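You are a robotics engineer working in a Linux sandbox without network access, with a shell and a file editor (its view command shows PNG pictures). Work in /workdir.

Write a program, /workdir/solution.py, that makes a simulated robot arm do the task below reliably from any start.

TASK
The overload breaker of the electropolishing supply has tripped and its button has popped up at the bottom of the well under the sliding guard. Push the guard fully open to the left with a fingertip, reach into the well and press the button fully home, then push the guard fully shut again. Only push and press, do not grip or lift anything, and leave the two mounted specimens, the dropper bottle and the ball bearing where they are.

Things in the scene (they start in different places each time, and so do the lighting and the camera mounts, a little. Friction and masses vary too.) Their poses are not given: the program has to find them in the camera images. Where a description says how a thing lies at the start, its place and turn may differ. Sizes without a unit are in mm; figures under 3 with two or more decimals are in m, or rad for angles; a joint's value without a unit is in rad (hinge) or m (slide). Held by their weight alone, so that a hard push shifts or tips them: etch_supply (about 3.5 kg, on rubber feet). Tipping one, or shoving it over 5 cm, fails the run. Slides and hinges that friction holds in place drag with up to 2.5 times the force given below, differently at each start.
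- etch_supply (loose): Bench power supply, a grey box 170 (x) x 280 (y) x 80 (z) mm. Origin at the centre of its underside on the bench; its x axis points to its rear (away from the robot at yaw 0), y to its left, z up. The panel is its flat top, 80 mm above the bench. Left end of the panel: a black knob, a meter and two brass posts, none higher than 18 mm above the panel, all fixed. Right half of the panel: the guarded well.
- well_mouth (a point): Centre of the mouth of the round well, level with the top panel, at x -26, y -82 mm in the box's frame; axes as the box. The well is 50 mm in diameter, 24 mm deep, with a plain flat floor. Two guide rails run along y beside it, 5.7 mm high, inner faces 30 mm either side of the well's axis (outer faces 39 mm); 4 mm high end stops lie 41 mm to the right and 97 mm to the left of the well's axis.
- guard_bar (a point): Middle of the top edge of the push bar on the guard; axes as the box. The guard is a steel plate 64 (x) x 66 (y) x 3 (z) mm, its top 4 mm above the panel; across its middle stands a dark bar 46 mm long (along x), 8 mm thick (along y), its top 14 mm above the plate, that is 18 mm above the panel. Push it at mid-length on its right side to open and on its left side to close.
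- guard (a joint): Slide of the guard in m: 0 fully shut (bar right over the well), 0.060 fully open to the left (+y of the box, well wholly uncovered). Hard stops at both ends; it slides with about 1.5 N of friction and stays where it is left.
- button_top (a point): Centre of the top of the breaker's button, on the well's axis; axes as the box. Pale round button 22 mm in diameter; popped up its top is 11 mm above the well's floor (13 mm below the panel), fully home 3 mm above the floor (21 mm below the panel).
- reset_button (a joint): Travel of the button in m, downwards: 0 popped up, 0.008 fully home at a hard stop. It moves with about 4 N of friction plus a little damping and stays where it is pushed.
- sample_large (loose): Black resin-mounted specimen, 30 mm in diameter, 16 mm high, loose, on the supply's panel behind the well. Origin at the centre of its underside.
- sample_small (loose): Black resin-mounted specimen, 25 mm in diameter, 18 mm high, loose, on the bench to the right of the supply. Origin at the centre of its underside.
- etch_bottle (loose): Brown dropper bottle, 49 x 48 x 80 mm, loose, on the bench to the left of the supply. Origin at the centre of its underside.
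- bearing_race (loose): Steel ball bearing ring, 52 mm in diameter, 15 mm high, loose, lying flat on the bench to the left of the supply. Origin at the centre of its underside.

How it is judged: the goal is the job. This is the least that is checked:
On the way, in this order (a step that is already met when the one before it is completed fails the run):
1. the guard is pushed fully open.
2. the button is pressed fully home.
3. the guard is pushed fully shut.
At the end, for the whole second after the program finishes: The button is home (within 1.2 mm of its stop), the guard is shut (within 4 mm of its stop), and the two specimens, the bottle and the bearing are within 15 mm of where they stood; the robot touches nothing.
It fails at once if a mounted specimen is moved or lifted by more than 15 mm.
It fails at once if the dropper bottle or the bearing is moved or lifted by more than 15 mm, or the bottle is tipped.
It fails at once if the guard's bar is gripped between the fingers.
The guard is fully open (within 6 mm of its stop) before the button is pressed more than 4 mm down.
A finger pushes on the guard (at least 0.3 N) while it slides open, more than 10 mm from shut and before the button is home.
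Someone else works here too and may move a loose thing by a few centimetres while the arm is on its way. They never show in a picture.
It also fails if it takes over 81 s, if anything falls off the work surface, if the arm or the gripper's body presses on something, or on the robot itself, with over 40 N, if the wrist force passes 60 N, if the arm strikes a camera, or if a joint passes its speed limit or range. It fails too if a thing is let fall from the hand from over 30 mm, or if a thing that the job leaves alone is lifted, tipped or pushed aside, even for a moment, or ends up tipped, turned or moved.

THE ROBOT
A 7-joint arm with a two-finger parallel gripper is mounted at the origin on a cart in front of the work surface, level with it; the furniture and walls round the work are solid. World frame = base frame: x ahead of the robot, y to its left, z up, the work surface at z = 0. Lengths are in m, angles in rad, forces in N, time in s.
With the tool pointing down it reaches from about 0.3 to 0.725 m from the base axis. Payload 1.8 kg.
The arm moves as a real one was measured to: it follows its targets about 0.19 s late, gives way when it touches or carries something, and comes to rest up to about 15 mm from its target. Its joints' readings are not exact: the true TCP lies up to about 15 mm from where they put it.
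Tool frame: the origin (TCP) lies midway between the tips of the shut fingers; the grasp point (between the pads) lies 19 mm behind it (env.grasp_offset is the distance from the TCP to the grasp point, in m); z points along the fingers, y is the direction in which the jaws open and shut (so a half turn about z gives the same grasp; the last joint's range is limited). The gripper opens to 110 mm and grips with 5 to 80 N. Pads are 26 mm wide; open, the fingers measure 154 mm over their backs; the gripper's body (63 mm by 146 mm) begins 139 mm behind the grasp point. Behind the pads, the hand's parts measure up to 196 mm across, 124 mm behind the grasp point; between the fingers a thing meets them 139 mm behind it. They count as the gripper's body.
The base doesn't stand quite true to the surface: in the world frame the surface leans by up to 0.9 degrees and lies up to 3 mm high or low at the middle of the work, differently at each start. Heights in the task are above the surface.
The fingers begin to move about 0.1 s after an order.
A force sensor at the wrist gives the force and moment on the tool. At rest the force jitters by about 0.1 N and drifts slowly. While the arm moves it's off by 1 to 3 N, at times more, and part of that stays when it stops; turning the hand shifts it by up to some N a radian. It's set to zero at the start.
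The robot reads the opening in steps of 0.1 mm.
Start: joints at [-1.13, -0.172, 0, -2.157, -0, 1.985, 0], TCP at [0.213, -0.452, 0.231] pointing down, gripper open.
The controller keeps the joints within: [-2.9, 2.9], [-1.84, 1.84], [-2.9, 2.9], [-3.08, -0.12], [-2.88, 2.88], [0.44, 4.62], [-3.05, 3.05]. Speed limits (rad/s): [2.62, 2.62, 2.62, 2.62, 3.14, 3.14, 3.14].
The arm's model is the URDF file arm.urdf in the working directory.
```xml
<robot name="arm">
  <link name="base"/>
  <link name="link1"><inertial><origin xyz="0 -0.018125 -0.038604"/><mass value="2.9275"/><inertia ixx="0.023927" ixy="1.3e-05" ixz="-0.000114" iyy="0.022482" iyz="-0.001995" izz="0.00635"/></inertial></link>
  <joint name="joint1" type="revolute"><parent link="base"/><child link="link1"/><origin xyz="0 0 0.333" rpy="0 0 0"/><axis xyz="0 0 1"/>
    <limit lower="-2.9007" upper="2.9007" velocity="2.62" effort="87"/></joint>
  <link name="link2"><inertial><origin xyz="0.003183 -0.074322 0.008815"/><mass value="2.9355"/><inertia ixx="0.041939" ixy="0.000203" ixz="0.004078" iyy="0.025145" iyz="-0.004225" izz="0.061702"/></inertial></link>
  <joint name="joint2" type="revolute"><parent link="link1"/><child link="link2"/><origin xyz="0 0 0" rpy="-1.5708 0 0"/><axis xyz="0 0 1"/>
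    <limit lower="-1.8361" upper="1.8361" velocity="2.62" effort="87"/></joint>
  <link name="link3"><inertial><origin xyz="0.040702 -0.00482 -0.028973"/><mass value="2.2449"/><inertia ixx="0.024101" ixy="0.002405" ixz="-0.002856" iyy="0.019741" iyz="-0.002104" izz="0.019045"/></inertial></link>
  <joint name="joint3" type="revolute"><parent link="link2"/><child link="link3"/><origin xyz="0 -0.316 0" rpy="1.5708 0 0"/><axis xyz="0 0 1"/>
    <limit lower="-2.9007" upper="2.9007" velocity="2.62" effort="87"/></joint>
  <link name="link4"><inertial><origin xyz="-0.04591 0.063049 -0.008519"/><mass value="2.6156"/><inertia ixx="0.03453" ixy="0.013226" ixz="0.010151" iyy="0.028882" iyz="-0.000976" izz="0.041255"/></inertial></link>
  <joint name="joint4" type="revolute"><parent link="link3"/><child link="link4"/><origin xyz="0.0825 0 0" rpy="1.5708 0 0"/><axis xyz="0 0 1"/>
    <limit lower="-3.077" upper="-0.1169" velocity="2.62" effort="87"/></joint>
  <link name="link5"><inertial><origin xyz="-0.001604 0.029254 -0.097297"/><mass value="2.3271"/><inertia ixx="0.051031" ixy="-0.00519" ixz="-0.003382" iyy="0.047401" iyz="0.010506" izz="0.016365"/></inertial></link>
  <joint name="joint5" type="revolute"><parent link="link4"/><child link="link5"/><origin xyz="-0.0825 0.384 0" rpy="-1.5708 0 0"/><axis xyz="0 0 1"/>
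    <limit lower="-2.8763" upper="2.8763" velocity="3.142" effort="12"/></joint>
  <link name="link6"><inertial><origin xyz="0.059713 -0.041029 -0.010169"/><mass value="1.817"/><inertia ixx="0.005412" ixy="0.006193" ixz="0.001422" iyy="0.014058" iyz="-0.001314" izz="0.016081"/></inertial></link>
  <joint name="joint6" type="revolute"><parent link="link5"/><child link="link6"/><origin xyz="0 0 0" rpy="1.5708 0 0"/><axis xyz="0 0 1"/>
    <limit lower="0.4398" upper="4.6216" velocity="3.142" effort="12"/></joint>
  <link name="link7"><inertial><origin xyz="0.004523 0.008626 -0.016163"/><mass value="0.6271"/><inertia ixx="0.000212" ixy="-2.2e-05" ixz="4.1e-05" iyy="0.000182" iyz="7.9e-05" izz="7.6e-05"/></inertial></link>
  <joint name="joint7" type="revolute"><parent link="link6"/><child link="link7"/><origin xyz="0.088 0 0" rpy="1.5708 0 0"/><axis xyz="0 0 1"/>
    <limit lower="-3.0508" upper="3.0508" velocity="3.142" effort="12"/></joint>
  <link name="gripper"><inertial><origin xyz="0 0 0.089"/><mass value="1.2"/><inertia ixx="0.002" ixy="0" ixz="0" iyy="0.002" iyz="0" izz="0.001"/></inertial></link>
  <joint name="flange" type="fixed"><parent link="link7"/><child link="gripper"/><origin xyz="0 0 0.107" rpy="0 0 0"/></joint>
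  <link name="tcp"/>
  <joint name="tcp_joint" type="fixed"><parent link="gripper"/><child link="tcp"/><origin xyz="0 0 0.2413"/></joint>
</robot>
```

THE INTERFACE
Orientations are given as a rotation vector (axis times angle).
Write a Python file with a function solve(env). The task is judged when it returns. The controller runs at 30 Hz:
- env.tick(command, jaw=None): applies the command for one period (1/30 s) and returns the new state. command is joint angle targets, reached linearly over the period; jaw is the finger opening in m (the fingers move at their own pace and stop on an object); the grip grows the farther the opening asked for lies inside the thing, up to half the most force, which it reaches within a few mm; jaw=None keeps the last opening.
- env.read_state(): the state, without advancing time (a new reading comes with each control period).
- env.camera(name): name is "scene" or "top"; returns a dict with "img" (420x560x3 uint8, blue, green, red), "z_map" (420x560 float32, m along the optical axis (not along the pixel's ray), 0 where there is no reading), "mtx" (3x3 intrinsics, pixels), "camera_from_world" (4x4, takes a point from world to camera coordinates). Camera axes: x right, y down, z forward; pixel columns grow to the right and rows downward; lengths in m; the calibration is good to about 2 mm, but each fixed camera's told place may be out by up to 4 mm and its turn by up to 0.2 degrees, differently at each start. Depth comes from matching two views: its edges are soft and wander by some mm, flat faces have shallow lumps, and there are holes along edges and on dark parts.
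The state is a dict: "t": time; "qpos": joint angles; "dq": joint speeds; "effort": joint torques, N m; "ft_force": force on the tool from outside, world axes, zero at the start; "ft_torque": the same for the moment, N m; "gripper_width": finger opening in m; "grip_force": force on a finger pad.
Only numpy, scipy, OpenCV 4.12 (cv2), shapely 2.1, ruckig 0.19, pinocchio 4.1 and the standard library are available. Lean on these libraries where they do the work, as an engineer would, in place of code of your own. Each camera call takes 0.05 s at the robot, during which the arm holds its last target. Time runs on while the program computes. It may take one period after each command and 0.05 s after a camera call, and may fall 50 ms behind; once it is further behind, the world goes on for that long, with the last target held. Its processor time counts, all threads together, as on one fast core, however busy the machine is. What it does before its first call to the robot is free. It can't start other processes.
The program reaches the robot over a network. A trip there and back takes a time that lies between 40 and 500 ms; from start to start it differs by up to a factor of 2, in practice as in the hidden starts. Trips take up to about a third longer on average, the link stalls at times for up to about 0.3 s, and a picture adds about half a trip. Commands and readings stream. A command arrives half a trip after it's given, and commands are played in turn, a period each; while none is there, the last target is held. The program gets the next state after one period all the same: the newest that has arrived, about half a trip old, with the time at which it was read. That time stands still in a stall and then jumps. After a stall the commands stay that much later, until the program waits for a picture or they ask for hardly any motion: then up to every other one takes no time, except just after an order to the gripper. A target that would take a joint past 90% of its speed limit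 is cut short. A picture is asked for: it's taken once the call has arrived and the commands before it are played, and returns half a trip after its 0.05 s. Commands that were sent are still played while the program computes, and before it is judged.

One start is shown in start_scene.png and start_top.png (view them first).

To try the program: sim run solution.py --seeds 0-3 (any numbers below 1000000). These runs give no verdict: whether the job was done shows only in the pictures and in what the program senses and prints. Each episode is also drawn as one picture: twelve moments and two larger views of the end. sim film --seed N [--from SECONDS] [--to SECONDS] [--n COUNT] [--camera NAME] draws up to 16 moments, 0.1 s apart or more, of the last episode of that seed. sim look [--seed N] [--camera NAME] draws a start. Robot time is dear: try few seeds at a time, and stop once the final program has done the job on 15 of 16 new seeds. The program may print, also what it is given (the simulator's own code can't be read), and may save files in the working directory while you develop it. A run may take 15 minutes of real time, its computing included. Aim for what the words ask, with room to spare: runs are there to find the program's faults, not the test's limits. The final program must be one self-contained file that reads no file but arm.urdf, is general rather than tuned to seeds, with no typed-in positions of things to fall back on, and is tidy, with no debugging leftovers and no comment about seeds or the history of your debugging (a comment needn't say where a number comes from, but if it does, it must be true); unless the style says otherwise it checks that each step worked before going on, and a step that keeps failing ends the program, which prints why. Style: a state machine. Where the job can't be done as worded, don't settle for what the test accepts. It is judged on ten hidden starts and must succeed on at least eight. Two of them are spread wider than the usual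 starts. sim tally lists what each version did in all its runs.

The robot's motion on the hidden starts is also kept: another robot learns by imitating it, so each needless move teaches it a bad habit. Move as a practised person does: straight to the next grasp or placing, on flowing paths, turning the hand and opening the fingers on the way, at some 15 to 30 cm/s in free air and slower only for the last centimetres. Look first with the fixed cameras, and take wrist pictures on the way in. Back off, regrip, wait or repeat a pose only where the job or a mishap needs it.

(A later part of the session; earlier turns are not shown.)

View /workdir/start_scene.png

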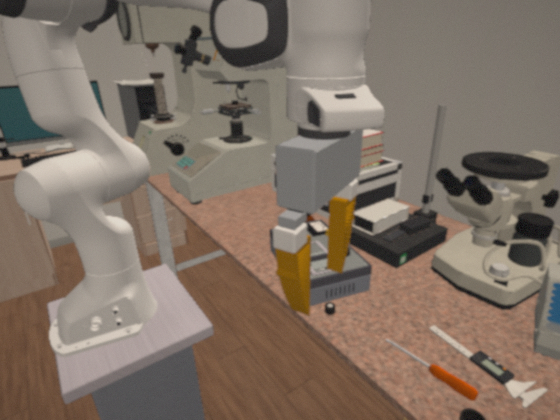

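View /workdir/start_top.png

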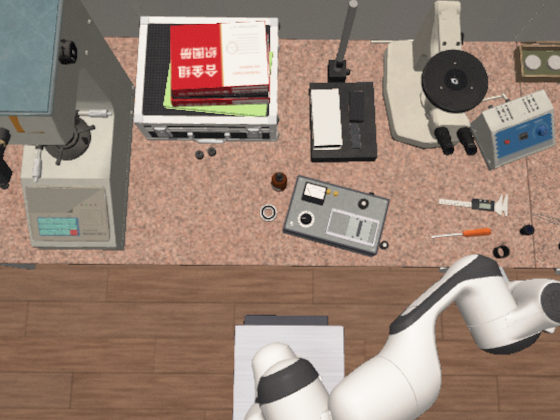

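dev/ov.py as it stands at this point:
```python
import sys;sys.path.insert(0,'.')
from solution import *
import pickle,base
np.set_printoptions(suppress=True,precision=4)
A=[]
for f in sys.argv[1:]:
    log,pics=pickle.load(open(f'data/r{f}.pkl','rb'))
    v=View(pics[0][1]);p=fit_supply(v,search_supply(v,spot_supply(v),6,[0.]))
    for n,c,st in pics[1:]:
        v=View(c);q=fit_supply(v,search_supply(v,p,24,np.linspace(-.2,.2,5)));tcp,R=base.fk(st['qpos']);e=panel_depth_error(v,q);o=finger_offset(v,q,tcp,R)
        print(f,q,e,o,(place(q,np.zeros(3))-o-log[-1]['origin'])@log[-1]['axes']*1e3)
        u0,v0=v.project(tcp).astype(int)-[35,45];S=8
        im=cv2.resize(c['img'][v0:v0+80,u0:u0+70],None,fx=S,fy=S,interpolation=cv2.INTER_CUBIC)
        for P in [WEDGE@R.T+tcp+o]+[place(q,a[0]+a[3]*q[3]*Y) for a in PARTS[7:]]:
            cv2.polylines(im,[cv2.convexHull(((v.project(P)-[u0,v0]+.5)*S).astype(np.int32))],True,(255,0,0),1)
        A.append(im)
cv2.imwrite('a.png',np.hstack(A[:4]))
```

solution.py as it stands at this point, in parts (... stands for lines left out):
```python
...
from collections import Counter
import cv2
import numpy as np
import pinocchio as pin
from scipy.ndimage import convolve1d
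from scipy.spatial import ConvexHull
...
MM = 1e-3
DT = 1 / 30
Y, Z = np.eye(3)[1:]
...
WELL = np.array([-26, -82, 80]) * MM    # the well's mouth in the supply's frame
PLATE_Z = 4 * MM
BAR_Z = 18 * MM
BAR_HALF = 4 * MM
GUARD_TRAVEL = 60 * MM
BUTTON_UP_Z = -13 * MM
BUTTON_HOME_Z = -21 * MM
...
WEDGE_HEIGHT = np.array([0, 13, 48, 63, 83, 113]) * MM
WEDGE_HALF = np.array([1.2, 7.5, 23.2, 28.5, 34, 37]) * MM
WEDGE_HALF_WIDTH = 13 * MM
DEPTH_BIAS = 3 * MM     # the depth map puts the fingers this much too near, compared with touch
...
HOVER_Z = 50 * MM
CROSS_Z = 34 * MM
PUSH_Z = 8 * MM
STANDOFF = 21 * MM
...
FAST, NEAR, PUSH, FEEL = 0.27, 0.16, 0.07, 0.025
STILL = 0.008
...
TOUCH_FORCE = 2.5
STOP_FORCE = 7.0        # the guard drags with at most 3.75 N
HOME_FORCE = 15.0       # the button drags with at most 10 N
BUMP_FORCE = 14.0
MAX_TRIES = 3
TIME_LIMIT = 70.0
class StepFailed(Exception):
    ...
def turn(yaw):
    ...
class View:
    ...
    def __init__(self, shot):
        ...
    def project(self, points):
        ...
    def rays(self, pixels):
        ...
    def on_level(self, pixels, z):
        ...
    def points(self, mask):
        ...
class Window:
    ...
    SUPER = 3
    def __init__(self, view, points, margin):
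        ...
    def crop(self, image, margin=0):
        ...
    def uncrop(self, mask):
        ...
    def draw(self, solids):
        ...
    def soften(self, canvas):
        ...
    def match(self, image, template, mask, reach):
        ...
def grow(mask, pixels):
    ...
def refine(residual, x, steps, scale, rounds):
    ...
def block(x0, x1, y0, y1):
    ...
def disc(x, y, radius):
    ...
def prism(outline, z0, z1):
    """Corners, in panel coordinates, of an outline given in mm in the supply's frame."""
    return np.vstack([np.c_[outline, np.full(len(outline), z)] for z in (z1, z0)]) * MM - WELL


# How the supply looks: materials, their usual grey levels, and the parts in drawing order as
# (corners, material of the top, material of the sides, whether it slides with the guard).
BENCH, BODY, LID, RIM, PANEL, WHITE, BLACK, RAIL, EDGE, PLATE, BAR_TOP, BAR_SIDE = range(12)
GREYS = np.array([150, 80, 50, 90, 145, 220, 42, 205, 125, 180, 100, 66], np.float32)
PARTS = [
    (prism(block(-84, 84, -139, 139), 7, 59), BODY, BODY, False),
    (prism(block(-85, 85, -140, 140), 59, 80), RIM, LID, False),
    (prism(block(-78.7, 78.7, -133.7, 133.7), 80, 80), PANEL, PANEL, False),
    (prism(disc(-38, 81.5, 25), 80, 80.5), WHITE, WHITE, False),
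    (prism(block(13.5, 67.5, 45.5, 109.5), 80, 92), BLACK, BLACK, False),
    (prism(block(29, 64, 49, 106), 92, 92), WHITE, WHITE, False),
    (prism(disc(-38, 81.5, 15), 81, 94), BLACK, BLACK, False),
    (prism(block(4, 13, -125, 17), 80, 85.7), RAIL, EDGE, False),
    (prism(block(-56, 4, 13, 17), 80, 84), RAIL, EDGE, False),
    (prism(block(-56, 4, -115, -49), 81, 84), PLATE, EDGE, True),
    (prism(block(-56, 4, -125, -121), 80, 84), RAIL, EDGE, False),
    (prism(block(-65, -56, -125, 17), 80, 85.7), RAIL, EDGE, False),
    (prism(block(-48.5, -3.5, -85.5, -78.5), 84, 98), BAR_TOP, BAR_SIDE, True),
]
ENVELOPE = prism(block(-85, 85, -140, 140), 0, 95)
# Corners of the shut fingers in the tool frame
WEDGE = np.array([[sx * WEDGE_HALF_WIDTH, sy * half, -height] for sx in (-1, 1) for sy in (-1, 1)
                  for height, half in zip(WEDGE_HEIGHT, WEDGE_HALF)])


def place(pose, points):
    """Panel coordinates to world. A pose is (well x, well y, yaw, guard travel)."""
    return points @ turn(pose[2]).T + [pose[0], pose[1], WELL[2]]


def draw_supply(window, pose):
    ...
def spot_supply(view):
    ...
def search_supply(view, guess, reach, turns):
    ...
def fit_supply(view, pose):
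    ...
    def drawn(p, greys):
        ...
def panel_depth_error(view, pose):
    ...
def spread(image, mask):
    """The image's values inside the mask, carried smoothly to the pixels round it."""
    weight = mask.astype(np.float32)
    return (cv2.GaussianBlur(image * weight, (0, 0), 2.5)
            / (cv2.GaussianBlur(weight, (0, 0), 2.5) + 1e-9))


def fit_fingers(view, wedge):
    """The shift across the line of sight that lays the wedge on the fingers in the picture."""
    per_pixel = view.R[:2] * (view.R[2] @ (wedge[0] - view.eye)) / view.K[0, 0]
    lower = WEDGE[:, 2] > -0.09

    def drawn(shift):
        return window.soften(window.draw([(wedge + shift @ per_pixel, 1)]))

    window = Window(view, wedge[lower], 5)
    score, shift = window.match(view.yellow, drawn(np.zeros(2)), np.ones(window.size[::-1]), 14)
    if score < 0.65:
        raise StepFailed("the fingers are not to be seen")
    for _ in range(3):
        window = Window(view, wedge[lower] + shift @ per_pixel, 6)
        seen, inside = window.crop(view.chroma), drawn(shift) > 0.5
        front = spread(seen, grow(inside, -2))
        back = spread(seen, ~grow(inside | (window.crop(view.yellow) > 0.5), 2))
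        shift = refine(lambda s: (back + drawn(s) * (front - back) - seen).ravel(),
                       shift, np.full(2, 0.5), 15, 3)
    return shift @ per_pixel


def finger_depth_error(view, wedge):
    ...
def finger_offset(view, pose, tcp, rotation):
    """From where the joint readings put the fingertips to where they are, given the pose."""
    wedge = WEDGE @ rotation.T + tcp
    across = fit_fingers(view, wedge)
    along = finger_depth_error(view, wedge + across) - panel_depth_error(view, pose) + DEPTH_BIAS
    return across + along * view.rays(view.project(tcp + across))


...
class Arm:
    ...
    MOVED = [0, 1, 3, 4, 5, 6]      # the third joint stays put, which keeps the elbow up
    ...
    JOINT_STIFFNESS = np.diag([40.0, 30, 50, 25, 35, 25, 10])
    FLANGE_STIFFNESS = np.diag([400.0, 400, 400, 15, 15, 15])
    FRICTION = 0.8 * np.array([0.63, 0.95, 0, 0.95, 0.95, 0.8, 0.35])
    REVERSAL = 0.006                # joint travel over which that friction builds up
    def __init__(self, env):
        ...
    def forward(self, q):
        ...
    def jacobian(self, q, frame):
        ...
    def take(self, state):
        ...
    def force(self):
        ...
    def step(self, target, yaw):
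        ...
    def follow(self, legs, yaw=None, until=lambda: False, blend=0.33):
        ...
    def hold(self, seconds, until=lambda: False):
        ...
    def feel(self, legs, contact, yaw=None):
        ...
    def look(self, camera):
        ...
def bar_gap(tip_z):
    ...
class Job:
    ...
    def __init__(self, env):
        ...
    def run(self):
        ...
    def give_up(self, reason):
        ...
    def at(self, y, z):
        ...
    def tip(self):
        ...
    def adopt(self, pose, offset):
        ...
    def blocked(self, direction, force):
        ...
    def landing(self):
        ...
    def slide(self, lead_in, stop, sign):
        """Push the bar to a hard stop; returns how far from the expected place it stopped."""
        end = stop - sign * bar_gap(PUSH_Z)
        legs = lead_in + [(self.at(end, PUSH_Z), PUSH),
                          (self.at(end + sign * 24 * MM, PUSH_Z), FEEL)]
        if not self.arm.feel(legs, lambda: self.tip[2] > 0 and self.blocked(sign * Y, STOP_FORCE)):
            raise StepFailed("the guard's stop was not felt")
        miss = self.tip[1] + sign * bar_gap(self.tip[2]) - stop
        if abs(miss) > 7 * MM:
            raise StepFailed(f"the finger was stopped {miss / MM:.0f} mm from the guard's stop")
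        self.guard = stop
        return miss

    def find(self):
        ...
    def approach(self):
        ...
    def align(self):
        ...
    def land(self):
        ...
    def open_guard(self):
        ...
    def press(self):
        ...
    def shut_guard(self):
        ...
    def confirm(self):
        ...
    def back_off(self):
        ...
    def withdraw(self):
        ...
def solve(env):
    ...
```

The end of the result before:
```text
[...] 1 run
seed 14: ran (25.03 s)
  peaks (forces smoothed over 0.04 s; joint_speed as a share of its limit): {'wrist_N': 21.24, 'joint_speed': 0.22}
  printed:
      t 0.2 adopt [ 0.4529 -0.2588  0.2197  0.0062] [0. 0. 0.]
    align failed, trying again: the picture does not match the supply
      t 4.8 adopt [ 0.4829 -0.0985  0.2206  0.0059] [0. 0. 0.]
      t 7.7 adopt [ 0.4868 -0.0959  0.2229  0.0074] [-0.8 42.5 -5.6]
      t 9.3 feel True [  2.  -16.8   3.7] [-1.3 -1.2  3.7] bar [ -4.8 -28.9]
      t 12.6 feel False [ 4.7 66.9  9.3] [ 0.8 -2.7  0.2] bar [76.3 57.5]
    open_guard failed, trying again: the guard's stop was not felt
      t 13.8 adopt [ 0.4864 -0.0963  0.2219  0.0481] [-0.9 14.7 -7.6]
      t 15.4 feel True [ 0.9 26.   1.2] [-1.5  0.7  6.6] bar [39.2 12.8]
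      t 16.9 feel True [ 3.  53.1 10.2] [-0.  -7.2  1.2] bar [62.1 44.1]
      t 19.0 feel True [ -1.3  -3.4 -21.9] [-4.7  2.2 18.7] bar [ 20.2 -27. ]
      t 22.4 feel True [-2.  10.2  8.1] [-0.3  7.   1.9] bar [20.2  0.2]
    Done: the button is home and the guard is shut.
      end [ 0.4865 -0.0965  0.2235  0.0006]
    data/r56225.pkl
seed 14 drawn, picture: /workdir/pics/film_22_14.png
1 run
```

```bash
cd /workdir; python dev/ov.py 96522 27293; python dev/ov.py 82786 51557 20487 87932 25322 >/tmp/o; cat /tmp/o; python dev/ov.py 96522 27293 >/dev/null
```

View /workdir/a.png

```text
96522 [ 0.4737  0.116  -0.1925  0.0108] 0.009097709948228339 [-0.009  -0.0022  0.0051] [15.8127 -1.2475 -9.1194]
96522 [ 0.4735  0.1159 -0.192   0.0009] 0.009359515210186409 [-0.0083 -0.0018 -0.0009] [14.9619 -1.9265 -3.1361]
27293 [ 0.4175 -0.1304 -0.2803  0.0147] 0.0025750284880933783 [-0.0133  0.0004  0.0019] [-0.     -0.3216 -4.1462]
27293 [ 0.4174 -0.1305 -0.2803  0.0012] 0.003860803641577537 [-0.0129 -0.0003  0.001 ] [-0.5372  0.2215 -3.2625]
82786 [ 0.4736 -0.0681 -0.0735  0.0096] -0.020149339538931332 [ 0.0031  0.0183 -0.003 ] [ 0.     -1.0035 -4.0962]
82786 [ 0.4733 -0.0688 -0.0737  0.001 ] -0.020843698824943968 [ 0.0034  0.0178 -0.0049] [-0.6134 -1.1894 -2.2102]
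51557 [0.453  0.0038 0.1734 0.0134] -0.0008901000948006166 [-0.0018  0.004  -0.0015] [ 0.     -3.0985 -3.1359]
51557 [0.4531 0.0037 0.1742 0.0004] -0.0007367347382251088 [-0.0002  0.0031 -0.0055] [-1.3366 -1.9337  0.8682]
20487 [ 0.4976 -0.0888  0.1688  0.0049] 0.00029373344539329604 [-0.005   0.0104 -0.0022] [-0.     -0.8096 -2.5903]
20487 [ 0.4976 -0.0887  0.1689  0.0007] -0.0019276151042424416 [-0.0032  0.0121 -0.0019] [-2.099  -2.1309 -2.8778]
87932 [ 0.4304 -0.1425 -0.2159  0.0034] -0.00947704728730292 [ 0.0018  0.0154 -0.005 ] [-0.     -1.3891 -0.4701]
87932 [ 0.4305 -0.1425 -0.2158  0.0008] -0.00857638287310919 [ 0.0022  0.0135 -0.005 ] [-0.7821  0.3919 -0.4666]
25322 [ 0.4576  0.1193 -0.1748  0.0037] -0.007821793899263296 [-0.0015  0.0088 -0.0052] [ 0.     -2.6723 -1.1513]
25322 [ 0.4577  0.1196 -0.1752  0.0006] -0.007488190036148756 [-0.0014  0.009  -0.0088] [ 0.0617 -2.6632  2.3886]
```

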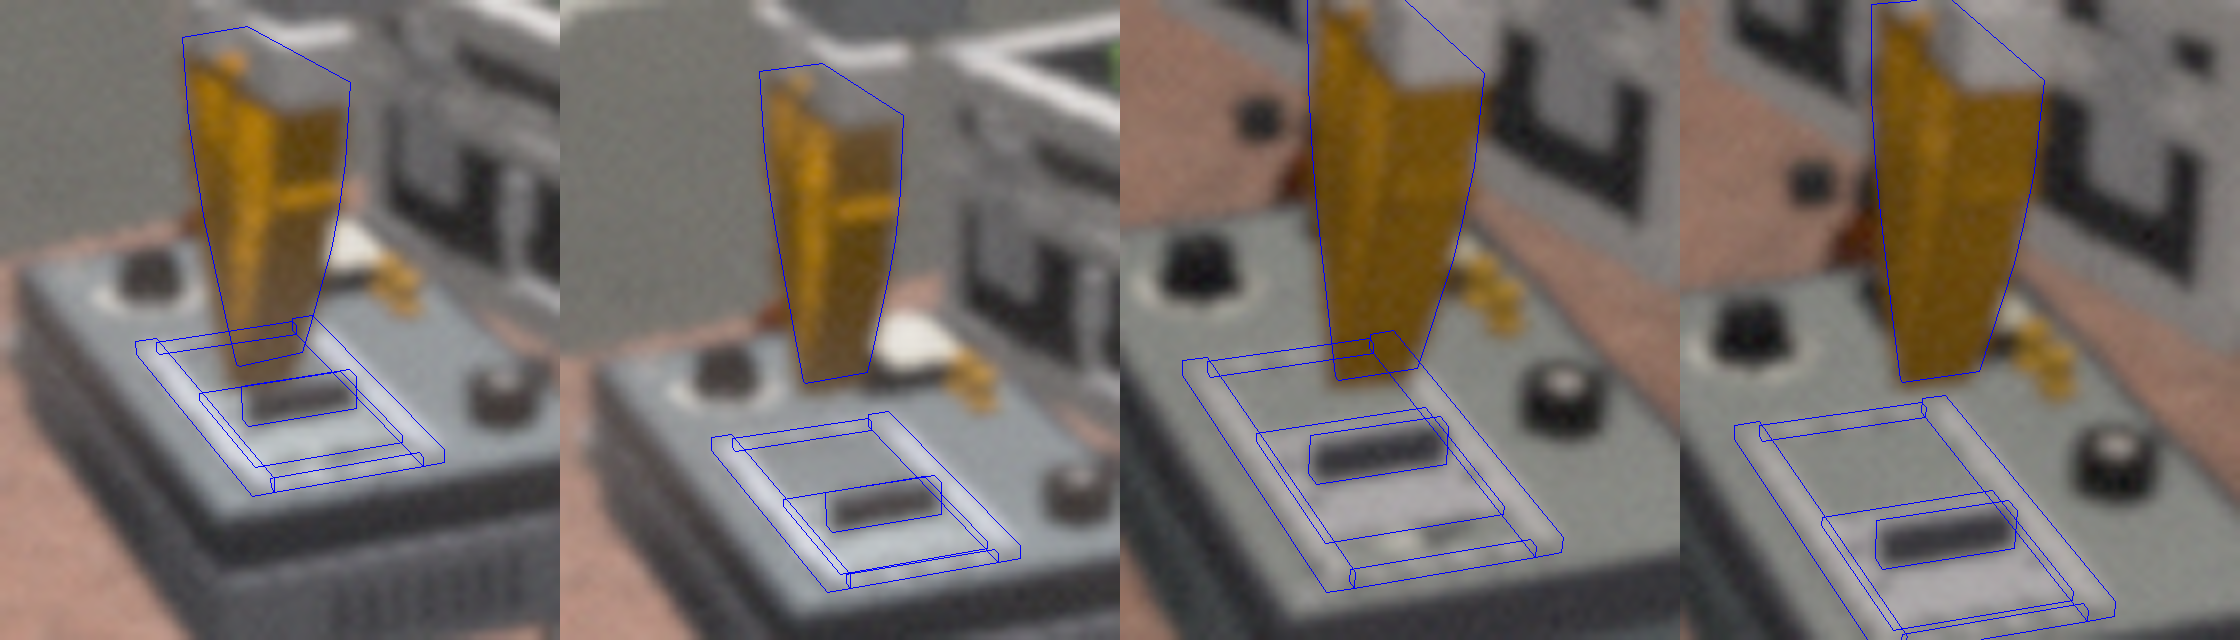

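```bash
cd /workdir; cat > dev/ev.py <<'E'
import sys;sys.path.insert(0,'.')
import solution as S
from solution import *
import pickle,base,glob
np.set_printoptions(suppress=True,precision=1,linewidth=200)
data=[]
for f in sorted(glob.glob('data/r*.pkl')):
    if f[6:11] in('56225','89250','22124','83941'):continue
    log,pics=pickle.load(open(f,'rb'))
    v=View(pics[0][1]);p=fit_supply(v,search_supply(v,spot_supply(v),6,[0.]))
    for n,c,st in pics[1:]:
        v=View(c);q=fit_supply(v,search_supply(v,p,24,np.linspace(-.2,.2,5)))
        data.append((f,c,q,*base.fk(st['qpos']),log[-1]['origin']+([.016,0,0] if '96522' in f else 0),log[-1]['axes']))
def mk(wl,top,rounds=3,ex=2):
  MOUNT=np.array([[sx*16,y,-h] for sx in(-1,1) for y in(11,42) for h in(115,140)])*MM
  def ff(view,wedge):
    per_pixel = view.R[:2] * (view.R[2] @ (wedge[0] - view.eye)) / view.K[0, 0]
    A=np.linalg.lstsq(np.c_[WEDGE,np.ones(len(WEDGE))],wedge,rcond=None)[0]
    mounts=[np.c_[MOUNT*[1,s,1],np.ones(8)]@A for s in(1,-1)];mounts.sort(key=lambda m:-np.linalg.norm(m.mean(0)-view.eye))
    lower = WEDGE[:, 2] > (-0.2 if top else -.09)
    def drawn(shift):
        d=shift@per_pixel
        return window.soften(window.draw([(wedge+d,1)]+([(m+d,0) for m in mounts] if top else [])))
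    window = Window(view, wedge[lower], 5)
    score, shift = window.match(view.yellow, drawn(np.zeros(2)), np.ones(window.size[::-1]), 14);sc.append(score)
    for _ in range(rounds):
        window = Window(view, wedge[lower] + shift @ per_pixel, 6)
        seen=np.dstack([window.crop(view.chroma),wl*window.crop(view.grey)]); inside=drawn(shift) > 0.5
        sp=lambda m:np.dstack([spread(seen[...,k],m) for k in(0,1)])
        front = sp(grow(inside, -2));back = sp(~grow(inside | (window.crop(view.yellow) > 0.5), ex))
        shift = refine(lambda s: (back + drawn(s)[...,None] * (front - back) - seen).ravel(),shift, np.full(2, 0.5), 15, 3)
    return shift @ per_pixel
  return ff
def glare(c,a):
    c=dict(c);v=View(c);m=cv2.GaussianBlur((v.yellow>.1).astype(np.float32)*(v.grey<112)*(v.chroma>22),(0,0),.8)
    c['img']=np.clip(c['img']+a*m[...,None],0,255).astype(np.uint8);return c
for g in(0,30):
 for args in[(0,0),(0,1),(.3,0),(.3,1),(.6,1),(.3,1,3,3),(.6,1,3,3)]:
    S.fit_fingers=mk(*args);sc=[];E=[]
    for f,c,q,tcp,R,o,A in data:
        E.append((place(q,np.zeros(3))-finger_offset(View(glare(c,g)),q,tcp,R)-o)@A*1e3)
    E=np.array(E);print(g,args,E.mean(0),E.std(0),abs(E-E.mean(0)).max(0),'score',round(min(sc),2))
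E
python dev/ev.py
```

```text
0 (0, 0) [-0.9 -0.9 -2.1] [0.9 1.9 2.1] [2.4 4.2 7. ] score 0.78
0 (0, 1) [-1.1 -0.7 -1.9] [0.9 2.  1.1] [2.4 5.  2.9] score 0.85
0 (0.3, 0) [-0.8 -1.2 -1.2] [1.  2.  2.1] [2.5 4.2 6.9] score 0.78
0 (0.3, 1) [-1.  -0.8 -1.8] [0.9 2.1 1.1] [2.3 5.1 2.8] score 0.85
0 (0.6, 1) [-0.9 -0.9 -1.7] [1.  2.2 1.1] [2.3 5.  2.7] score 0.85
0 (0.3, 1, 3, 3) [-1.  -0.8 -1.8] [0.9 2.1 1.1] [2.3 4.9 2.8] score 0.85
0 (0.6, 1, 3, 3) [-0.9 -0.9 -1.7] [1.  2.2 1.1] [2.3 5.1 2.8] score 0.85
30 (0, 0) [-0.9 -0.9 -2.2] [0.9 1.9 2.2] [2.3 4.3 6.7] score 0.69
30 (0, 1) [-1.1 -0.7 -1.9] [0.9 2.  1.1] [2.4 5.4 3. ] score 0.76
30 (0.3, 0) [-1.  -1.  -1.4] [0.9 1.9 2.1] [2.4 4.1 6.5] score 0.69
30 (0.3, 1) [-1.1 -0.7 -1.8] [0.9 2.1 1.1] [2.3 5.5 3. ] score 0.76
30 (0.6, 1) [-1.1 -0.8 -1.6] [0.9 2.1 1.1] [2.2 5.6 2.9] score 0.76
30 (0.3, 1, 3, 3) [-1.1 -0.8 -1.8] [0.9 2.1 1.1] [2.3 5.4 3.1] score 0.76
30 (0.6, 1, 3, 3) [-1.1 -0.8 -1.6] [0.9 2.  1.1] [2.2 5.3 2.9] score 0.76
```

```bash
cd /workdir; cat > dev/ed.py <<'E'
s=open('solution.py').read()
def rep(a,b):
    global s
    assert s.count(a)==1,a
    s=s.replace(a,b)
rep("# Corners of the shut fingers in the tool frame","# Corners, in the tool frame, of the shut fingers and of the grey mounts that hide their top ends")
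rep('''zip(WEDGE_HEIGHT, WEDGE_HALF)])
''','''zip(WEDGE_HEIGHT, WEDGE_HALF)])
MOUNTS = np.array([[[x, side * y, z] for x in (-16, 16) for y in (11, 42) for z in (-115, -140)]
                   for side in (-1, 1)]) * MM
''')
rep("def fit_fingers(view, wedge):","def fit_fingers(view, wedge, mounts):")
rep('''    lower = WEDGE[:, 2] > -0.09
''','')
rep('''        return window.soften(window.draw([(wedge + shift @ per_pixel, 1)]))
''','''        moved = shift @ per_pixel
        return window.soften(window.draw([(wedge + moved, 1)] + [(m + moved, 0) for m in mounts]))
''')
rep("wedge[lower], 5","wedge, 5");rep("wedge[lower] + shift","wedge + shift");rep("if score < 0.65","if score < 0.6")
rep("fit_fingers(view, wedge)\n","fit_fingers(view, wedge, MOUNTS @ rotation.T + tcp)\n")
rep("abs(miss) > 7 * MM","abs(miss) > 9 * MM")
open('solution.py','w').write(s)
E
python dev/ed.py; python dev/ov.py $(ls data | grep '^r' | cut -c2-6) | sed 's/\[.*\] .* \[/[/'; cat solution.py; awk 'length>100' solution.py
```

```text
05772 [-1.5588  1.3641 -1.7768]
05772 [-3.4919  1.095  -0.9115]
20487 [-0.0145 -0.7567 -2.6539]
20487 [-2.1212 -2.1378 -2.1952]
22124 [-2.3635 -2.3973 -1.2846]
22124 [-1.2926 -0.3734 -2.5009]
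25322 [-0.0858 -2.1614 -2.3246]
25322 [-0.2244 -2.0237  0.9699]
26189 [-1.9093 -0.4362 -0.9757]
26189 [-2.0851  1.8139 -0.77  ]
27293 [-0.7091 -0.0268 -3.2828]
27293 [-0.9799  0.669  -3.491 ]
39094 [-1.3374  0.6515 -2.8985]
39094 [-2.4808  1.4786 -3.0184]
49382 [-1.5303  0.599  -0.84  ]
49382 [-0.9439  2.0216 -1.4455]
51557 [-0.1369 -3.3511 -1.7762]
51557 [-1.2738 -1.7732 -0.6621]
56225 [-4.1707 -4.302   2.1409]
"""Reset the supply's breaker: slide the guard open, press the button, slide the guard shut.

The top camera finds the supply. With the shut fingers hovering over it, the scene camera
sees fingers and supply in one picture, which cancels the errors of the camera's mount and of
the joint readings. Every push then runs until the wrist feels the hard stop.

"Panel" coordinates have their origin at the well's mouth and the supply's axes.
"""
from collections import Counter

import cv2
import numpy as np
import pinocchio as pin
from scipy.ndimage import convolve1d
from scipy.spatial import ConvexHull

cv2.setNumThreads(1)

MM = 1e-3
DT = 1 / 30
Y, Z = np.eye(3)[1:]

# The supply
WELL = np.array([-26, -82, 80]) * MM    # the well's mouth in the supply's frame
PLATE_Z = 4 * MM
BAR_Z = 18 * MM
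BAR_HALF = 4 * MM
GUARD_TRAVEL = 60 * MM
BUTTON_UP_Z = -13 * MM
BUTTON_HOME_Z = -21 * MM

# The shut fingers are a wedge: half its thickness at several heights above the tip
WEDGE_HEIGHT = np.array([0, 13, 48, 63, 83, 113]) * MM
WEDGE_HALF = np.array([1.2, 7.5, 23.2, 28.5, 34, 37]) * MM
WEDGE_HALF_WIDTH = 13 * MM
DEPTH_BIAS = 3 * MM     # the depth map puts the fingers this much too near, compared with touch

# Tip heights above the panel, and the distance from the bar's middle at which the tip comes down
HOVER_Z = 50 * MM
CROSS_Z = 34 * MM
PUSH_Z = 8 * MM
STANDOFF = 21 * MM

# Speeds in m/s: across the bench, over the panel, sliding the guard, feeling for a stop
FAST, NEAR, PUSH, FEEL = 0.27, 0.16, 0.07, 0.025
STILL = 0.008

# Forces in N
TOUCH_FORCE = 2.5
STOP_FORCE = 7.0        # the guard drags with at most 3.75 N
HOME_FORCE = 15.0       # the button drags with at most 10 N
BUMP_FORCE = 14.0

MAX_TRIES = 3
TIME_LIMIT = 70.0


class StepFailed(Exception):
    """A step did not have the effect it should have."""


def turn(yaw):
    return pin.exp3(yaw * Z)


# ---------------------------------------------------------------- vision

class View:
    """One picture with its calibration."""

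    def __init__(self, shot):
        self.depth = shot["z_map"]
        self.K = shot["mtx"]
        self.R = shot["camera_from_world"][:3, :3]
        self.eye = -self.R.T @ shot["camera_from_world"][:3, 3]
        colour = shot["img"].astype(np.float32)
        self.grey = cv2.cvtColor(colour, cv2.COLOR_BGR2GRAY)
        blue, green, red = cv2.split(colour)
        self.chroma = green - blue      # mixes linearly across the fingers' edges
        saturation = (np.minimum(red, 1.4 * green) - blue) / (red + green + blue + 30)
        self.yellow = np.clip((saturation - 0.13) / 0.16, 0, 1)

    def project(self, points):
        p = (points - self.eye) @ (self.K @ self.R).T
        return p[..., :2] / p[..., 2:]

    def rays(self, pixels):
        """World directions through the pixels, scaled to unit depth."""
        p = np.concatenate([pixels, np.ones_like(pixels[..., :1])], axis=-1)
        return p @ np.linalg.inv(self.K @ self.R).T

    def on_level(self, pixels, z):
        rays = self.rays(pixels)
        return self.eye + rays * (z - self.eye[2]) / rays[..., 2:]

    def points(self, mask):
        """Rays and depths of the masked pixels that have a reading."""
        v, u = np.nonzero(mask & (self.depth > 0))
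        return self.rays(np.c_[u, v].astype(float)), self.depth[v, u]


class Window:
    """The part of a view round some world points, in which models are drawn and matched."""
    SUPER = 3

    def __init__(self, view, points, margin):
        self.view = view
        pixels = view.project(points)
        limit = view.grey.shape[::-1]
        self.lo = np.clip(pixels.min(0) - margin, 0, limit).astype(int)
        self.hi = np.clip(pixels.max(0) + margin, 0, limit).astype(int)
        self.size = tuple(int(n) for n in self.hi - self.lo)
        if min(self.size) < 12:
            raise StepFailed("the target is outside the picture")

    def crop(self, image, margin=0):
        if margin:
            image = cv2.copyMakeBorder(image, *[margin] * 4, cv2.BORDER_REPLICATE)
        return image[self.lo[1]:self.hi[1] + 2 * margin, self.lo[0]:self.hi[0] + 2 * margin]

    def uncrop(self, mask):
        full = np.zeros(self.view.grey.shape, bool)
        self.crop(full)[:] = mask
        return full

    def draw(self, solids):
        """Oversampled label image of (world points, label) convex solids, far ones first."""
        canvas = np.zeros((self.size[1] * self.SUPER, self.size[0] * self.SUPER), np.uint8)
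        for points, label in solids:
            pixels = (self.view.project(points) - self.lo + 0.5) * self.SUPER - 0.5
            hull = cv2.convexHull(np.rint(pixels * 16).astype(np.int32))
            cv2.fillConvexPoly(canvas, hull, label, shift=4)
        return canvas

    def soften(self, canvas):
        small = cv2.resize(canvas.astype(np.float32), self.size, interpolation=cv2.INTER_AREA)
        return cv2.GaussianBlur(small, (5, 5), 0.8)

    def match(self, image, template, mask, reach):
        """Best correlation of the template within reach pixels, and the shift that gives it."""
        scores = cv2.matchTemplate(self.crop(image, reach), template, cv2.TM_CCOEFF_NORMED,
                                   mask=mask.astype(np.float32))
        _, best, _, where = cv2.minMaxLoc(np.nan_to_num(scores, posinf=0, neginf=0))
        return best, np.array(where) - reach


def grow(mask, pixels):
    """Dilate a mask, or erode it if pixels is negative."""
    operation = cv2.dilate if pixels > 0 else cv2.erode
    return operation(mask.astype(np.uint8), np.ones((2 * abs(pixels) + 1,) * 2)) > 0


def refine(residual, x, steps, scale, rounds):
    """Robust Gauss-Newton with one Jacobian, taken over steps wide enough for drawn images."""
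    jac = np.stack([(residual(x + d) - residual(x - d)) / 2 for d in np.diag(steps)], axis=1)
    for _ in range(rounds):
        r = residual(x)
        weighted = jac.T / (1 + (r / scale) ** 2)
        x = x - steps * np.linalg.solve(weighted @ jac + 0.01 * scale ** 2 * np.eye(len(x)),
                                        weighted @ r)
    return x


def block(x0, x1, y0, y1):
    return np.array([[x0, y0], [x1, y0], [x1, y1], [x0, y1]], float)


def disc(x, y, radius):
    angle = np.arange(12) * np.pi / 6
    return np.c_[x + radius * np.cos(angle), y + radius * np.sin(angle)]


def prism(outline, z0, z1):
    """Corners, in panel coordinates, of an outline given in mm in the supply's frame."""
    return np.vstack([np.c_[outline, np.full(len(outline), z)] for z in (z1, z0)]) * MM - WELL


# How the supply looks: materials, their usual grey levels, and the parts in drawing order as
# (corners, material of the top, material of the sides, whether it slides with the guard).
BENCH, BODY, LID, RIM, PANEL, WHITE, BLACK, RAIL, EDGE, PLATE, BAR_TOP, BAR_SIDE = range(12)
GREYS = np.array([150, 80, 50, 90, 145, 220, 42, 205, 125, 180, 100, 66], np.float32)
PARTS = [
    (prism(block(-84, 84, -139, 139), 7, 59), BODY, BODY, False),
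    (prism(block(-85, 85, -140, 140), 59, 80), RIM, LID, False),
    (prism(block(-78.7, 78.7, -133.7, 133.7), 80, 80), PANEL, PANEL, False),
    (prism(disc(-38, 81.5, 25), 80, 80.5), WHITE, WHITE, False),
    (prism(block(13.5, 67.5, 45.5, 109.5), 80, 92), BLACK, BLACK, False),
    (prism(block(29, 64, 49, 106), 92, 92), WHITE, WHITE, False),
    (prism(disc(-38, 81.5, 15), 81, 94), BLACK, BLACK, False),
    (prism(block(4, 13, -125, 17), 80, 85.7), RAIL, EDGE, False),
    (prism(block(-56, 4, 13, 17), 80, 84), RAIL, EDGE, False),
    (prism(block(-56, 4, -115, -49), 81, 84), PLATE, EDGE, True),
    (prism(block(-56, 4, -125, -121), 80, 84), RAIL, EDGE, False),
    (prism(block(-65, -56, -125, 17), 80, 85.7), RAIL, EDGE, False),
    (prism(block(-48.5, -3.5, -85.5, -78.5), 84, 98), BAR_TOP, BAR_SIDE, True),
]
ENVELOPE = prism(block(-85, 85, -140, 140), 0, 95)
# Corners, in the tool frame, of the shut fingers and of the grey mounts that hide their top ends
WEDGE = np.array([[sx * WEDGE_HALF_WIDTH, sy * half, -height] for sx in (-1, 1) for sy in (-1, 1)
                  for height, half in zip(WEDGE_HEIGHT, WEDGE_HALF)])
MOUNTS = np.array([[[x, side * y, z] for x in (-16, 16) for y in (11, 42) for z in (-115, -140)]
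                   for side in (-1, 1)]) * MM


def place(pose, points):
    """Panel coordinates to world. A pose is (well x, well y, yaw, guard travel)."""
    return points @ turn(pose[2]).T + [pose[0], pose[1], WELL[2]]


def draw_supply(window, pose):
    rotation, origin = turn(pose[2]).T, np.array([pose[0], pose[1], WELL[2]])
    solids = []
    for corners, top, side, slides in PARTS:
        points = (corners + slides * pose[3] * Y) @ rotation + origin
        if side != top:
            solids.append((points, side))
        solids.append((points if side == top else points[:len(points) // 2], top))
    return window.draw(solids)


def spot_supply(view):
    """Rough pose of the supply: the blob of its height and size in the top depth map."""
    v, u = np.indices(view.depth.shape)
    cloud = view.eye + view.rays(np.dstack([u, v]).astype(float)) * view.depth[..., None]
    height = cloud[..., 2]
    near = (view.depth > 0) & (np.hypot(cloud[..., 0], cloud[..., 1]) < 0.9) & (cloud[..., 0] > 0.2)
    height = height - np.median(height[near & (abs(height) < 0.03)])
    blobs = grow(grow(grow(near & (height > 0.055) & (height < 0.115), 1), -6), 5)
    found = []
    for outline in cv2.findContours(blobs.astype(np.uint8), cv2.RETR_EXTERNAL,
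                                    cv2.CHAIN_APPROX_SIMPLE)[0]:
        flat = view.on_level(outline[:, 0].astype(float), WELL[2])[:, :2]
        centre, (short, long), angle = cv2.minAreaRect(flat.astype(np.float32))
        if short > long:
            short, long, angle = long, short, angle + 90
        found.append((abs(short - 0.17) + abs(long - 0.28), centre, (angle + 90) % 180 - 90))
    if not found or min(found)[0] > 0.1:
        raise StepFailed("nothing of the supply's size is on the bench")
    _, centre, angle = min(found)
    yaw = np.radians(angle)
    return np.r_[centre + (turn(yaw) @ WELL)[:2], yaw, 0.0]


def search_supply(view, guess, reach, turns):
    """The best match to the supply's look among shifts and turns of a guess."""
    window = Window(view, place(guess, ENVELOPE), 6)
    found = []
    for change in turns:
        pose = guess + [0, 0, change, 0]
        middle = place(guess, -WELL * [1, 1, 0])
        pose[:2] += (middle - place(pose, -WELL * [1, 1, 0]))[:2]
        labels = draw_supply(window, pose)
        score, shift = window.match(view.grey, window.soften(GREYS[labels]),
                                    window.soften(labels > 0) > 0.2, reach)
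        pose[:2] += (view.on_level(view.project(middle) + shift, WELL[2]) - middle)[:2]
        found.append((score, pose))
    return max(found, key=lambda item: item[0])[1]


def fit_supply(view, pose):
    """Refine the pose and guard travel by drawing the supply and comparing with the picture."""
    window = Window(view, place(pose, ENVELOPE), 5)
    labels = draw_supply(window, pose)
    used = (window.soften(labels > 0) > 0.1) & ~grow(window.crop(view.yellow) > 0.5, 2)
    seen = window.crop(view.grey)[used]

    def drawn(p, greys):
        return window.soften(greys[draw_supply(window, p)])[used]

    usual = GREYS * np.median(seen / drawn(pose, GREYS))
    travels = [np.r_[pose[:3], travel] for travel in np.linspace(0, GUARD_TRAVEL, 9)]
    pose = min(travels, key=lambda p: np.abs(drawn(p, usual) - seen).sum())
    steps = np.array([1.5 * MM, 1.5 * MM, 0.012, 2 * MM])
    pose = refine(lambda p: drawn(p, usual) - seen, pose, steps, 30, 5)

    # Second pass, with each material's grey level as it is in this light
    labels = draw_supply(window, pose)
    cover = np.stack([window.soften(labels == k)[used] for k in range(len(GREYS))], axis=1)
    weighted = cover.T / (1 + ((cover @ usual - seen) / 30) ** 2)
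    greys = np.linalg.solve(weighted @ cover + np.eye(len(GREYS)), weighted @ seen + usual)
    pose = refine(lambda p: drawn(p, greys) - seen, pose, steps, 20, 4)
    if np.corrcoef(drawn(pose, greys), seen)[0, 1] < 0.8:
        raise StepFailed("the picture does not match the supply")
    return pose


def panel_depth_error(view, pose):
    """How much deeper the depth map puts the flat of the panel than the pose does."""
    window = Window(view, place(pose, ENVELOPE), 5)
    flat = grow(np.isin(cv2.resize(draw_supply(window, pose), window.size,
                                   interpolation=cv2.INTER_NEAREST), (PANEL, RAIL, EDGE, PLATE)), -2)
    rays, depth = view.points(window.uncrop(flat) & ~grow(view.yellow > 0.5, 4))
    if len(depth) < 50:
        raise StepFailed("too little depth on the panel")
    return np.median(depth - (WELL[2] + 1 * MM - view.eye[2]) / rays[:, 2])


def spread(image, mask):
    """The image's values inside the mask, carried smoothly to the pixels round it."""
    weight = mask.astype(np.float32)
    return (cv2.GaussianBlur(image * weight, (0, 0), 2.5)
            / (cv2.GaussianBlur(weight, (0, 0), 2.5) + 1e-9))


def fit_fingers(view, wedge, mounts):
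    """The shift across the line of sight that lays the wedge on the fingers in the picture."""
    per_pixel = view.R[:2] * (view.R[2] @ (wedge[0] - view.eye)) / view.K[0, 0]

    def drawn(shift):
        moved = shift @ per_pixel
        return window.soften(window.draw([(wedge + moved, 1)] + [(m + moved, 0) for m in mounts]))

    window = Window(view, wedge, 5)
    score, shift = window.match(view.yellow, drawn(np.zeros(2)), np.ones(window.size[::-1]), 14)
    if score < 0.6:
        raise StepFailed("the fingers are not to be seen")
    for _ in range(3):
        window = Window(view, wedge + shift @ per_pixel, 6)
        seen, inside = window.crop(view.chroma), drawn(shift) > 0.5
        front = spread(seen, grow(inside, -2))
        back = spread(seen, ~grow(inside | (window.crop(view.yellow) > 0.5), 2))
        shift = refine(lambda s: (back + drawn(s) * (front - back) - seen).ravel(),
                       shift, np.full(2, 0.5), 15, 3)
    return shift @ per_pixel


def finger_depth_error(view, wedge):
    """How much deeper the depth map puts the fingers than the wedge's corners do."""
    window = Window(view, wedge[WEDGE[:, 2] > -0.09], 0)
    inside = grow(window.soften(window.draw([(wedge, 1)])) > 0.5, -3)
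    rays, depth = view.points(window.uncrop(inside))
    if len(depth) < 15:
        raise StepFailed("too little depth on the fingers")
    faces = ConvexHull(wedge).equations
    slope = rays @ faces[:, :3].T
    hits = -(faces[:, :3] @ view.eye + faces[:, 3]) / np.minimum(slope, -1e-9)
    return np.median(depth - np.where(slope < 0, hits, 0).max(axis=1))


def finger_offset(view, pose, tcp, rotation):
    """From where the joint readings put the fingertips to where they are, given the pose."""
    wedge = WEDGE @ rotation.T + tcp
    across = fit_fingers(view, wedge, MOUNTS @ rotation.T + tcp)
    along = finger_depth_error(view, wedge + across) - panel_depth_error(view, pose) + DEPTH_BIAS
    return across + along * view.rays(view.project(tcp + across))


# ---------------------------------------------------------------- motion

class Arm:
    """Streams smooth tool-down paths with the fingers shut and keeps the newest readings."""
    MOVED = [0, 1, 3, 4, 5, 6]      # the third joint stays put, which keeps the elbow up
    # The servo's stiffness (per joint, and at the flange) and the share of the joints' friction
    # that is fed forward; without it the tip bows some 10 mm off a vertical line.
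    JOINT_STIFFNESS = np.diag([40.0, 30, 50, 25, 35, 25, 10])
    FLANGE_STIFFNESS = np.diag([400.0, 400, 400, 15, 15, 15])
    FRICTION = 0.8 * np.array([0.63, 0.95, 0, 0.95, 0.95, 0.8, 0.35])
    REVERSAL = 0.006                # joint travel over which that friction builds up

    def __init__(self, env):
        self.env = env
        self.model = pin.buildModelFromUrdf("arm.urdf")
        self.data = self.model.createData()
        self.tool = self.model.getFrameId("tcp")
        self.flange = self.model.getFrameId("gripper")
        self.take(env.read_state())
        self.q = np.array(self.state["qpos"])
        self.target = self.tcp.copy()
        self.yaw = np.arctan2(self.rotation[1, 0], self.rotation[0, 0])
        self.sliding = np.zeros(7)
        self.force_zero = np.zeros(3)

    def forward(self, q):
        pin.framesForwardKinematics(self.model, self.data, q)
        pose = self.data.oMf[self.tool]
        return pose.translation.copy(), pose.rotation.copy()

    def jacobian(self, q, frame):
        return pin.computeFrameJacobian(self.model, self.data, q, frame, pin.LOCAL_WORLD_ALIGNED)

    def take(self, state):
        self.state = state
        q = np.array(state["qpos"])
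        self.tcp, self.rotation = self.forward(q)
        self.velocity = self.jacobian(q, self.tool)[:3] @ state["dq"]

    @property
    def force(self):
        return self.state["ft_force"] - self.force_zero

    def step(self, target, yaw):
        """Command one period."""
        self.target, self.yaw = target, yaw
        wanted = turn(yaw) @ np.diag([1.0, -1.0, -1.0])
        q = self.q.copy()
        for _ in range(3):
            position, rotation = self.forward(q)
            error = np.r_[target - position, pin.log3(wanted @ rotation.T)]
            jac = self.jacobian(q, self.tool)[:, self.MOVED]
            q[self.MOVED] += jac.T @ np.linalg.solve(jac @ jac.T + 1e-4 * np.eye(6), error)
        q = np.clip(q, self.model.lowerPositionLimit + 0.1, self.model.upperPositionLimit - 0.1)
        change = (q - self.q) / self.REVERSAL
        # A sideways push bends the fifth joint, and its friction would leave it bent
        bent = (q[4] - self.state["qpos"][4]) / self.REVERSAL
        change[4] = 0.3 * (np.clip(bent, -1, 1) - self.sliding[4])
        self.sliding = np.clip(self.sliding + np.clip(change, -0.4, 0.4), -1, 1)
        self.q = q
        jac = self.jacobian(q, self.flange)
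        stiffness = self.JOINT_STIFFNESS + jac.T @ self.FLANGE_STIFFNESS @ jac
        lead = np.linalg.solve(stiffness, self.FRICTION * self.sliding)
        self.take(self.env.tick(q + lead, jaw=0.0))

    def follow(self, legs, yaw=None, until=lambda: False, blend=0.33):
        """Run through (point, speed) legs with blended corners. True if until() stopped it."""
        points = np.array([self.target] + [point for point, _ in legs])
        lengths = np.linalg.norm(np.diff(points, axis=0), axis=1)
        times = np.r_[0, np.cumsum(lengths / [speed for _, speed in legs] + 1e-6)]
        kernel = np.hanning(2 * int(blend / DT / 2) + 3)[1:-1]
        clock = np.arange(-blend / 2 + DT, times[-1] + blend / 2 + DT, DT)
        path = np.stack([np.interp(clock, times, axis) for axis in points.T], axis=1)
        path = convolve1d(path, kernel / kernel.sum(), axis=0, mode="nearest")
        ease = (1 - np.cos(np.linspace(0, np.pi, len(path)))) / 2
        yaws = self.yaw + ease * (0 if yaw is None else yaw - self.yaw)
        for point, angle in zip(path, yaws):
            self.step(point, angle)
            if until():
                return True
        return False

    def hold(self, seconds, until=lambda: False):
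        """Keep the target for a time. True if until() came true first."""
        for _ in range(round(seconds / DT)):
            if until():
                return True
            self.step(self.target, self.yaw)
        return until()

    def feel(self, legs, contact, yaw=None):
        """Follow the legs until contact(), allowing for the arm's and the link's delay."""
        return self.follow(legs, yaw, contact) or self.hold(1.0, contact)

    def look(self, camera):
        """A picture, with readings of the arm at rest to go with it."""
        shot = self.env.camera(camera)
        self.take(self.env.read_state())
        self.hold(1.0, lambda: np.linalg.norm(self.velocity) < 2 * STILL)
        return View(shot)


# ---------------------------------------------------------------- the job

def bar_gap(tip_z):
    """From the tip to the middle of the bar while a finger's back bears on the bar's top edge."""
    return BAR_HALF + np.interp(BAR_Z - tip_z, WEDGE_HEIGHT, WEDGE_HALF)


class Job:
    """The state machine. Each state is a method that checks its result and returns the next.

    find -> approach -> align -> land -> open_guard -> press -> shut_guard -> confirm

    A failed step leads through back_off to align, or through withdraw to find if the supply
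    has been lost from sight.
    """

    def __init__(self, env):
        self.arm = Arm(env)
        self.start = self.arm.tcp.copy()
        self.seen = None        # the supply's pose in the last picture
        self.origin = None      # the TCP reading with the fingertips at the well's mouth
        self.axes = None
        self.trim = 0.0         # makes up for the arm resting off the guard's centre line
        self.guard = 0.0
        self.pressed = False

    def run(self):
        state, failures = self.find, Counter()
        after_failure = {"find": self.find, "align": self.withdraw}
        while state:
            name = state.__name__
            if self.arm.state["t"] > TIME_LIMIT:
                return self.give_up(f"out of time before {name}")
            try:
                state = state()
            except StepFailed as failure:
                failures[name] += 1
                if failures[name] == MAX_TRIES:
                    return self.give_up(f"{name} failed {MAX_TRIES} times: {failure}")
                print(f"{name} failed, trying again: {failure}")
                state = after_failure.get(name, self.back_off)
        print("Done: the button is home and the guard is shut.")

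    def give_up(self, reason):
        if self.origin is not None:
            self.back_off()
        print(f"Giving up: {reason}.")

    def at(self, y, z):
        """The point over the guard's centre line with these panel coordinates."""
        return self.origin + self.axes @ [self.trim, y, z]

    @property
    def tip(self):
        return (self.arm.tcp - self.origin) @ self.axes

    def adopt(self, pose, offset):
        self.seen, self.guard = pose, float(np.clip(pose[3], 0, GUARD_TRAVEL))
        self.origin, self.axes = place(pose, np.zeros(3)) - offset, turn(pose[2])

    def blocked(self, direction, force):
        """Whether the tip stands still against this much force in a panel direction."""
        direction = self.axes @ direction
        resistance = -self.arm.force @ direction
        return resistance > force and (abs(self.arm.velocity @ direction) < STILL
                                       or resistance > force + 5)

    def landing(self):
        """Where the tip comes down: right of the bar to open the guard, left of it to shut."""
        return self.guard + (STANDOFF if self.pressed else -STANDOFF)

    def slide(self, lead_in, stop, sign):
        """Push the bar to a hard stop; returns how far from the expected place it stopped."""
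        end = stop - sign * bar_gap(PUSH_Z)
        legs = lead_in + [(self.at(end, PUSH_Z), PUSH),
                          (self.at(end + sign * 24 * MM, PUSH_Z), FEEL)]
        if not self.arm.feel(legs, lambda: self.tip[2] > 0 and self.blocked(sign * Y, STOP_FORCE)):
            raise StepFailed("the guard's stop was not felt")
        miss = self.tip[1] + sign * bar_gap(self.tip[2]) - stop
        if abs(miss) > 9 * MM:
            raise StepFailed(f"the finger was stopped {miss / MM:.0f} mm from the guard's stop")
        self.guard = stop
        return miss

    def find(self):
        view = self.arm.look("top")
        pose = search_supply(view, spot_supply(view), 12, (-0.08, 0, 0.08))
        self.adopt(fit_supply(view, pose), np.zeros(3))
        return self.approach

    def approach(self):
        if self.arm.follow([(self.at(self.landing(), HOVER_Z), FAST)], self.seen[2], blend=0.7,
                           until=lambda: np.linalg.norm(self.arm.force) > BUMP_FORCE):
            raise StepFailed("the hand met something on the way")
        self.arm.hold(0.2)
        if not self.arm.hold(2.0, lambda: self.arm.state["gripper_width"] < 2 * MM):
            raise StepFailed("the fingers did not shut")
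        return self.align

    def align(self):
        """Find the supply afresh, as it may have been moved, and the fingers relative to it."""
        view = self.arm.look("scene")
        self.arm.force_zero = np.array(self.arm.state["ft_force"])
        pose = fit_supply(view, search_supply(view, self.seen, 26, np.linspace(-0.2, 0.2, 5)))
        offset = finger_offset(view, pose, self.arm.tcp, self.arm.rotation)
        if np.linalg.norm(offset) > 40 * MM:
            raise StepFailed("the picture and the joint readings disagree about the fingers")
        self.adopt(pose, offset)
        return self.land

    def land(self):
        """Set the tip on the guard's plate beside the bar, which gives the panel's true height."""
        y = self.landing()
        legs = [(self.at(y, CROSS_Z), NEAR), (self.at(y, PLATE_Z + 14 * MM), 0.1),
                (self.at(y, PLATE_Z - 14 * MM), FEEL)]
        if not self.arm.feel(legs, lambda: self.blocked(-Z, TOUCH_FORCE), self.seen[2]):
            raise StepFailed("the guard's plate was not felt")
        miss = self.tip[2] - PLATE_Z
        if abs(miss) > 10 * MM:
            raise StepFailed(f"the tip came to rest {miss / MM:.0f} mm above the guard's plate")
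        self.origin = self.origin + miss * Z
        self.trim -= np.clip(self.tip[0], -5 * MM, 5 * MM)
        return self.shut_guard if self.pressed else self.open_guard

    def open_guard(self):
        lead_in = [(self.at(self.landing() + 3 * MM, PUSH_Z), NEAR)]
        self.origin = self.origin + self.slide(lead_in, GUARD_TRAVEL, 1) * self.axes[:, 1]
        return self.press

    def press(self):
        legs = [(self.at(38 * MM, 15 * MM), NEAR), (self.at(0, 17 * MM), NEAR),
                (self.at(0, BUTTON_UP_Z + 3 * MM), PUSH),
                (self.at(0, BUTTON_HOME_Z - 34 * MM), 1.4 * FEEL)]
        if not self.arm.feel(legs, lambda: self.blocked(-Z, HOME_FORCE)):
            raise StepFailed("the button's stop was not felt")
        miss = self.tip[2] - BUTTON_HOME_Z
        if not -3 * MM < miss < 0.5 * MM:
            raise StepFailed(f"the tip was stopped {miss / MM:.1f} mm above the button's stop")
        self.pressed = True
        return self.shut_guard

    def shut_guard(self):
        y = self.landing()
        if self.tip[2] < 0:
            lead_in = [(self.at(0, CROSS_Z), NEAR), (self.at(y, CROSS_Z), NEAR),
                       (self.at(y, PUSH_Z), PUSH)]
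        else:
            lead_in = [(self.at(y - 3 * MM, PUSH_Z), NEAR)]
        self.slide(lead_in, 0.0, -1)
        return self.confirm

    def confirm(self):
        """Lift clear of the bar and see that the guard has stayed shut."""
        self.arm.follow([(self.at(15 * MM, PUSH_Z + 4 * MM), NEAR),
                         (self.at(STANDOFF, HOVER_Z), NEAR)])
        self.arm.hold(0.2)
        travel = fit_supply(self.arm.look("scene"), self.seen)[3]
        if travel > 4 * MM:
            raise StepFailed(f"the guard looks {travel / MM:.0f} mm open")
        return None

    def back_off(self):
        """Take the load off the tip and lift it straight up to where it can be seen."""
        here = self.arm.tcp
        self.arm.follow([(here, NEAR), (here + max(HOVER_Z - self.tip[2], 0) * Z, NEAR)])
        self.arm.hold(0.3)
        return self.align

    def withdraw(self):
        """Clear the top camera's view."""
        self.arm.follow([(self.start, FAST)], blend=0.7)
        return self.find


def solve(env):
    Job(env).run()
                                   interpolation=cv2.INTER_NEAREST), (PANEL, RAIL, EDGE, PLATE)), -2)
Traceback (most recent call last):
  File "/workdir/dev/ov.py", line 10, in <module>
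    v=View(c);q=fit_supply(v,search_supply(v,p,24,np.linspace(-.2,.2,5)));tcp,R=base.fk(st['qpos']);e=panel_depth_error(v,q);o=finger_offset(v,q,tcp,R)
                                                                                                                               ~~~~~~~~~~~~~^^^^^^^^^^^
  File "/workdir/solution.py", line 343, in finger_offset
    across = fit_fingers(view, wedge, MOUNTS @ rotation.T + tcp)
  File "/workdir/solution.py", line 316, in fit_fingers
    raise StepFailed("the fingers are not to be seen")
solution.StepFailed: the fingers are not to be seen
```

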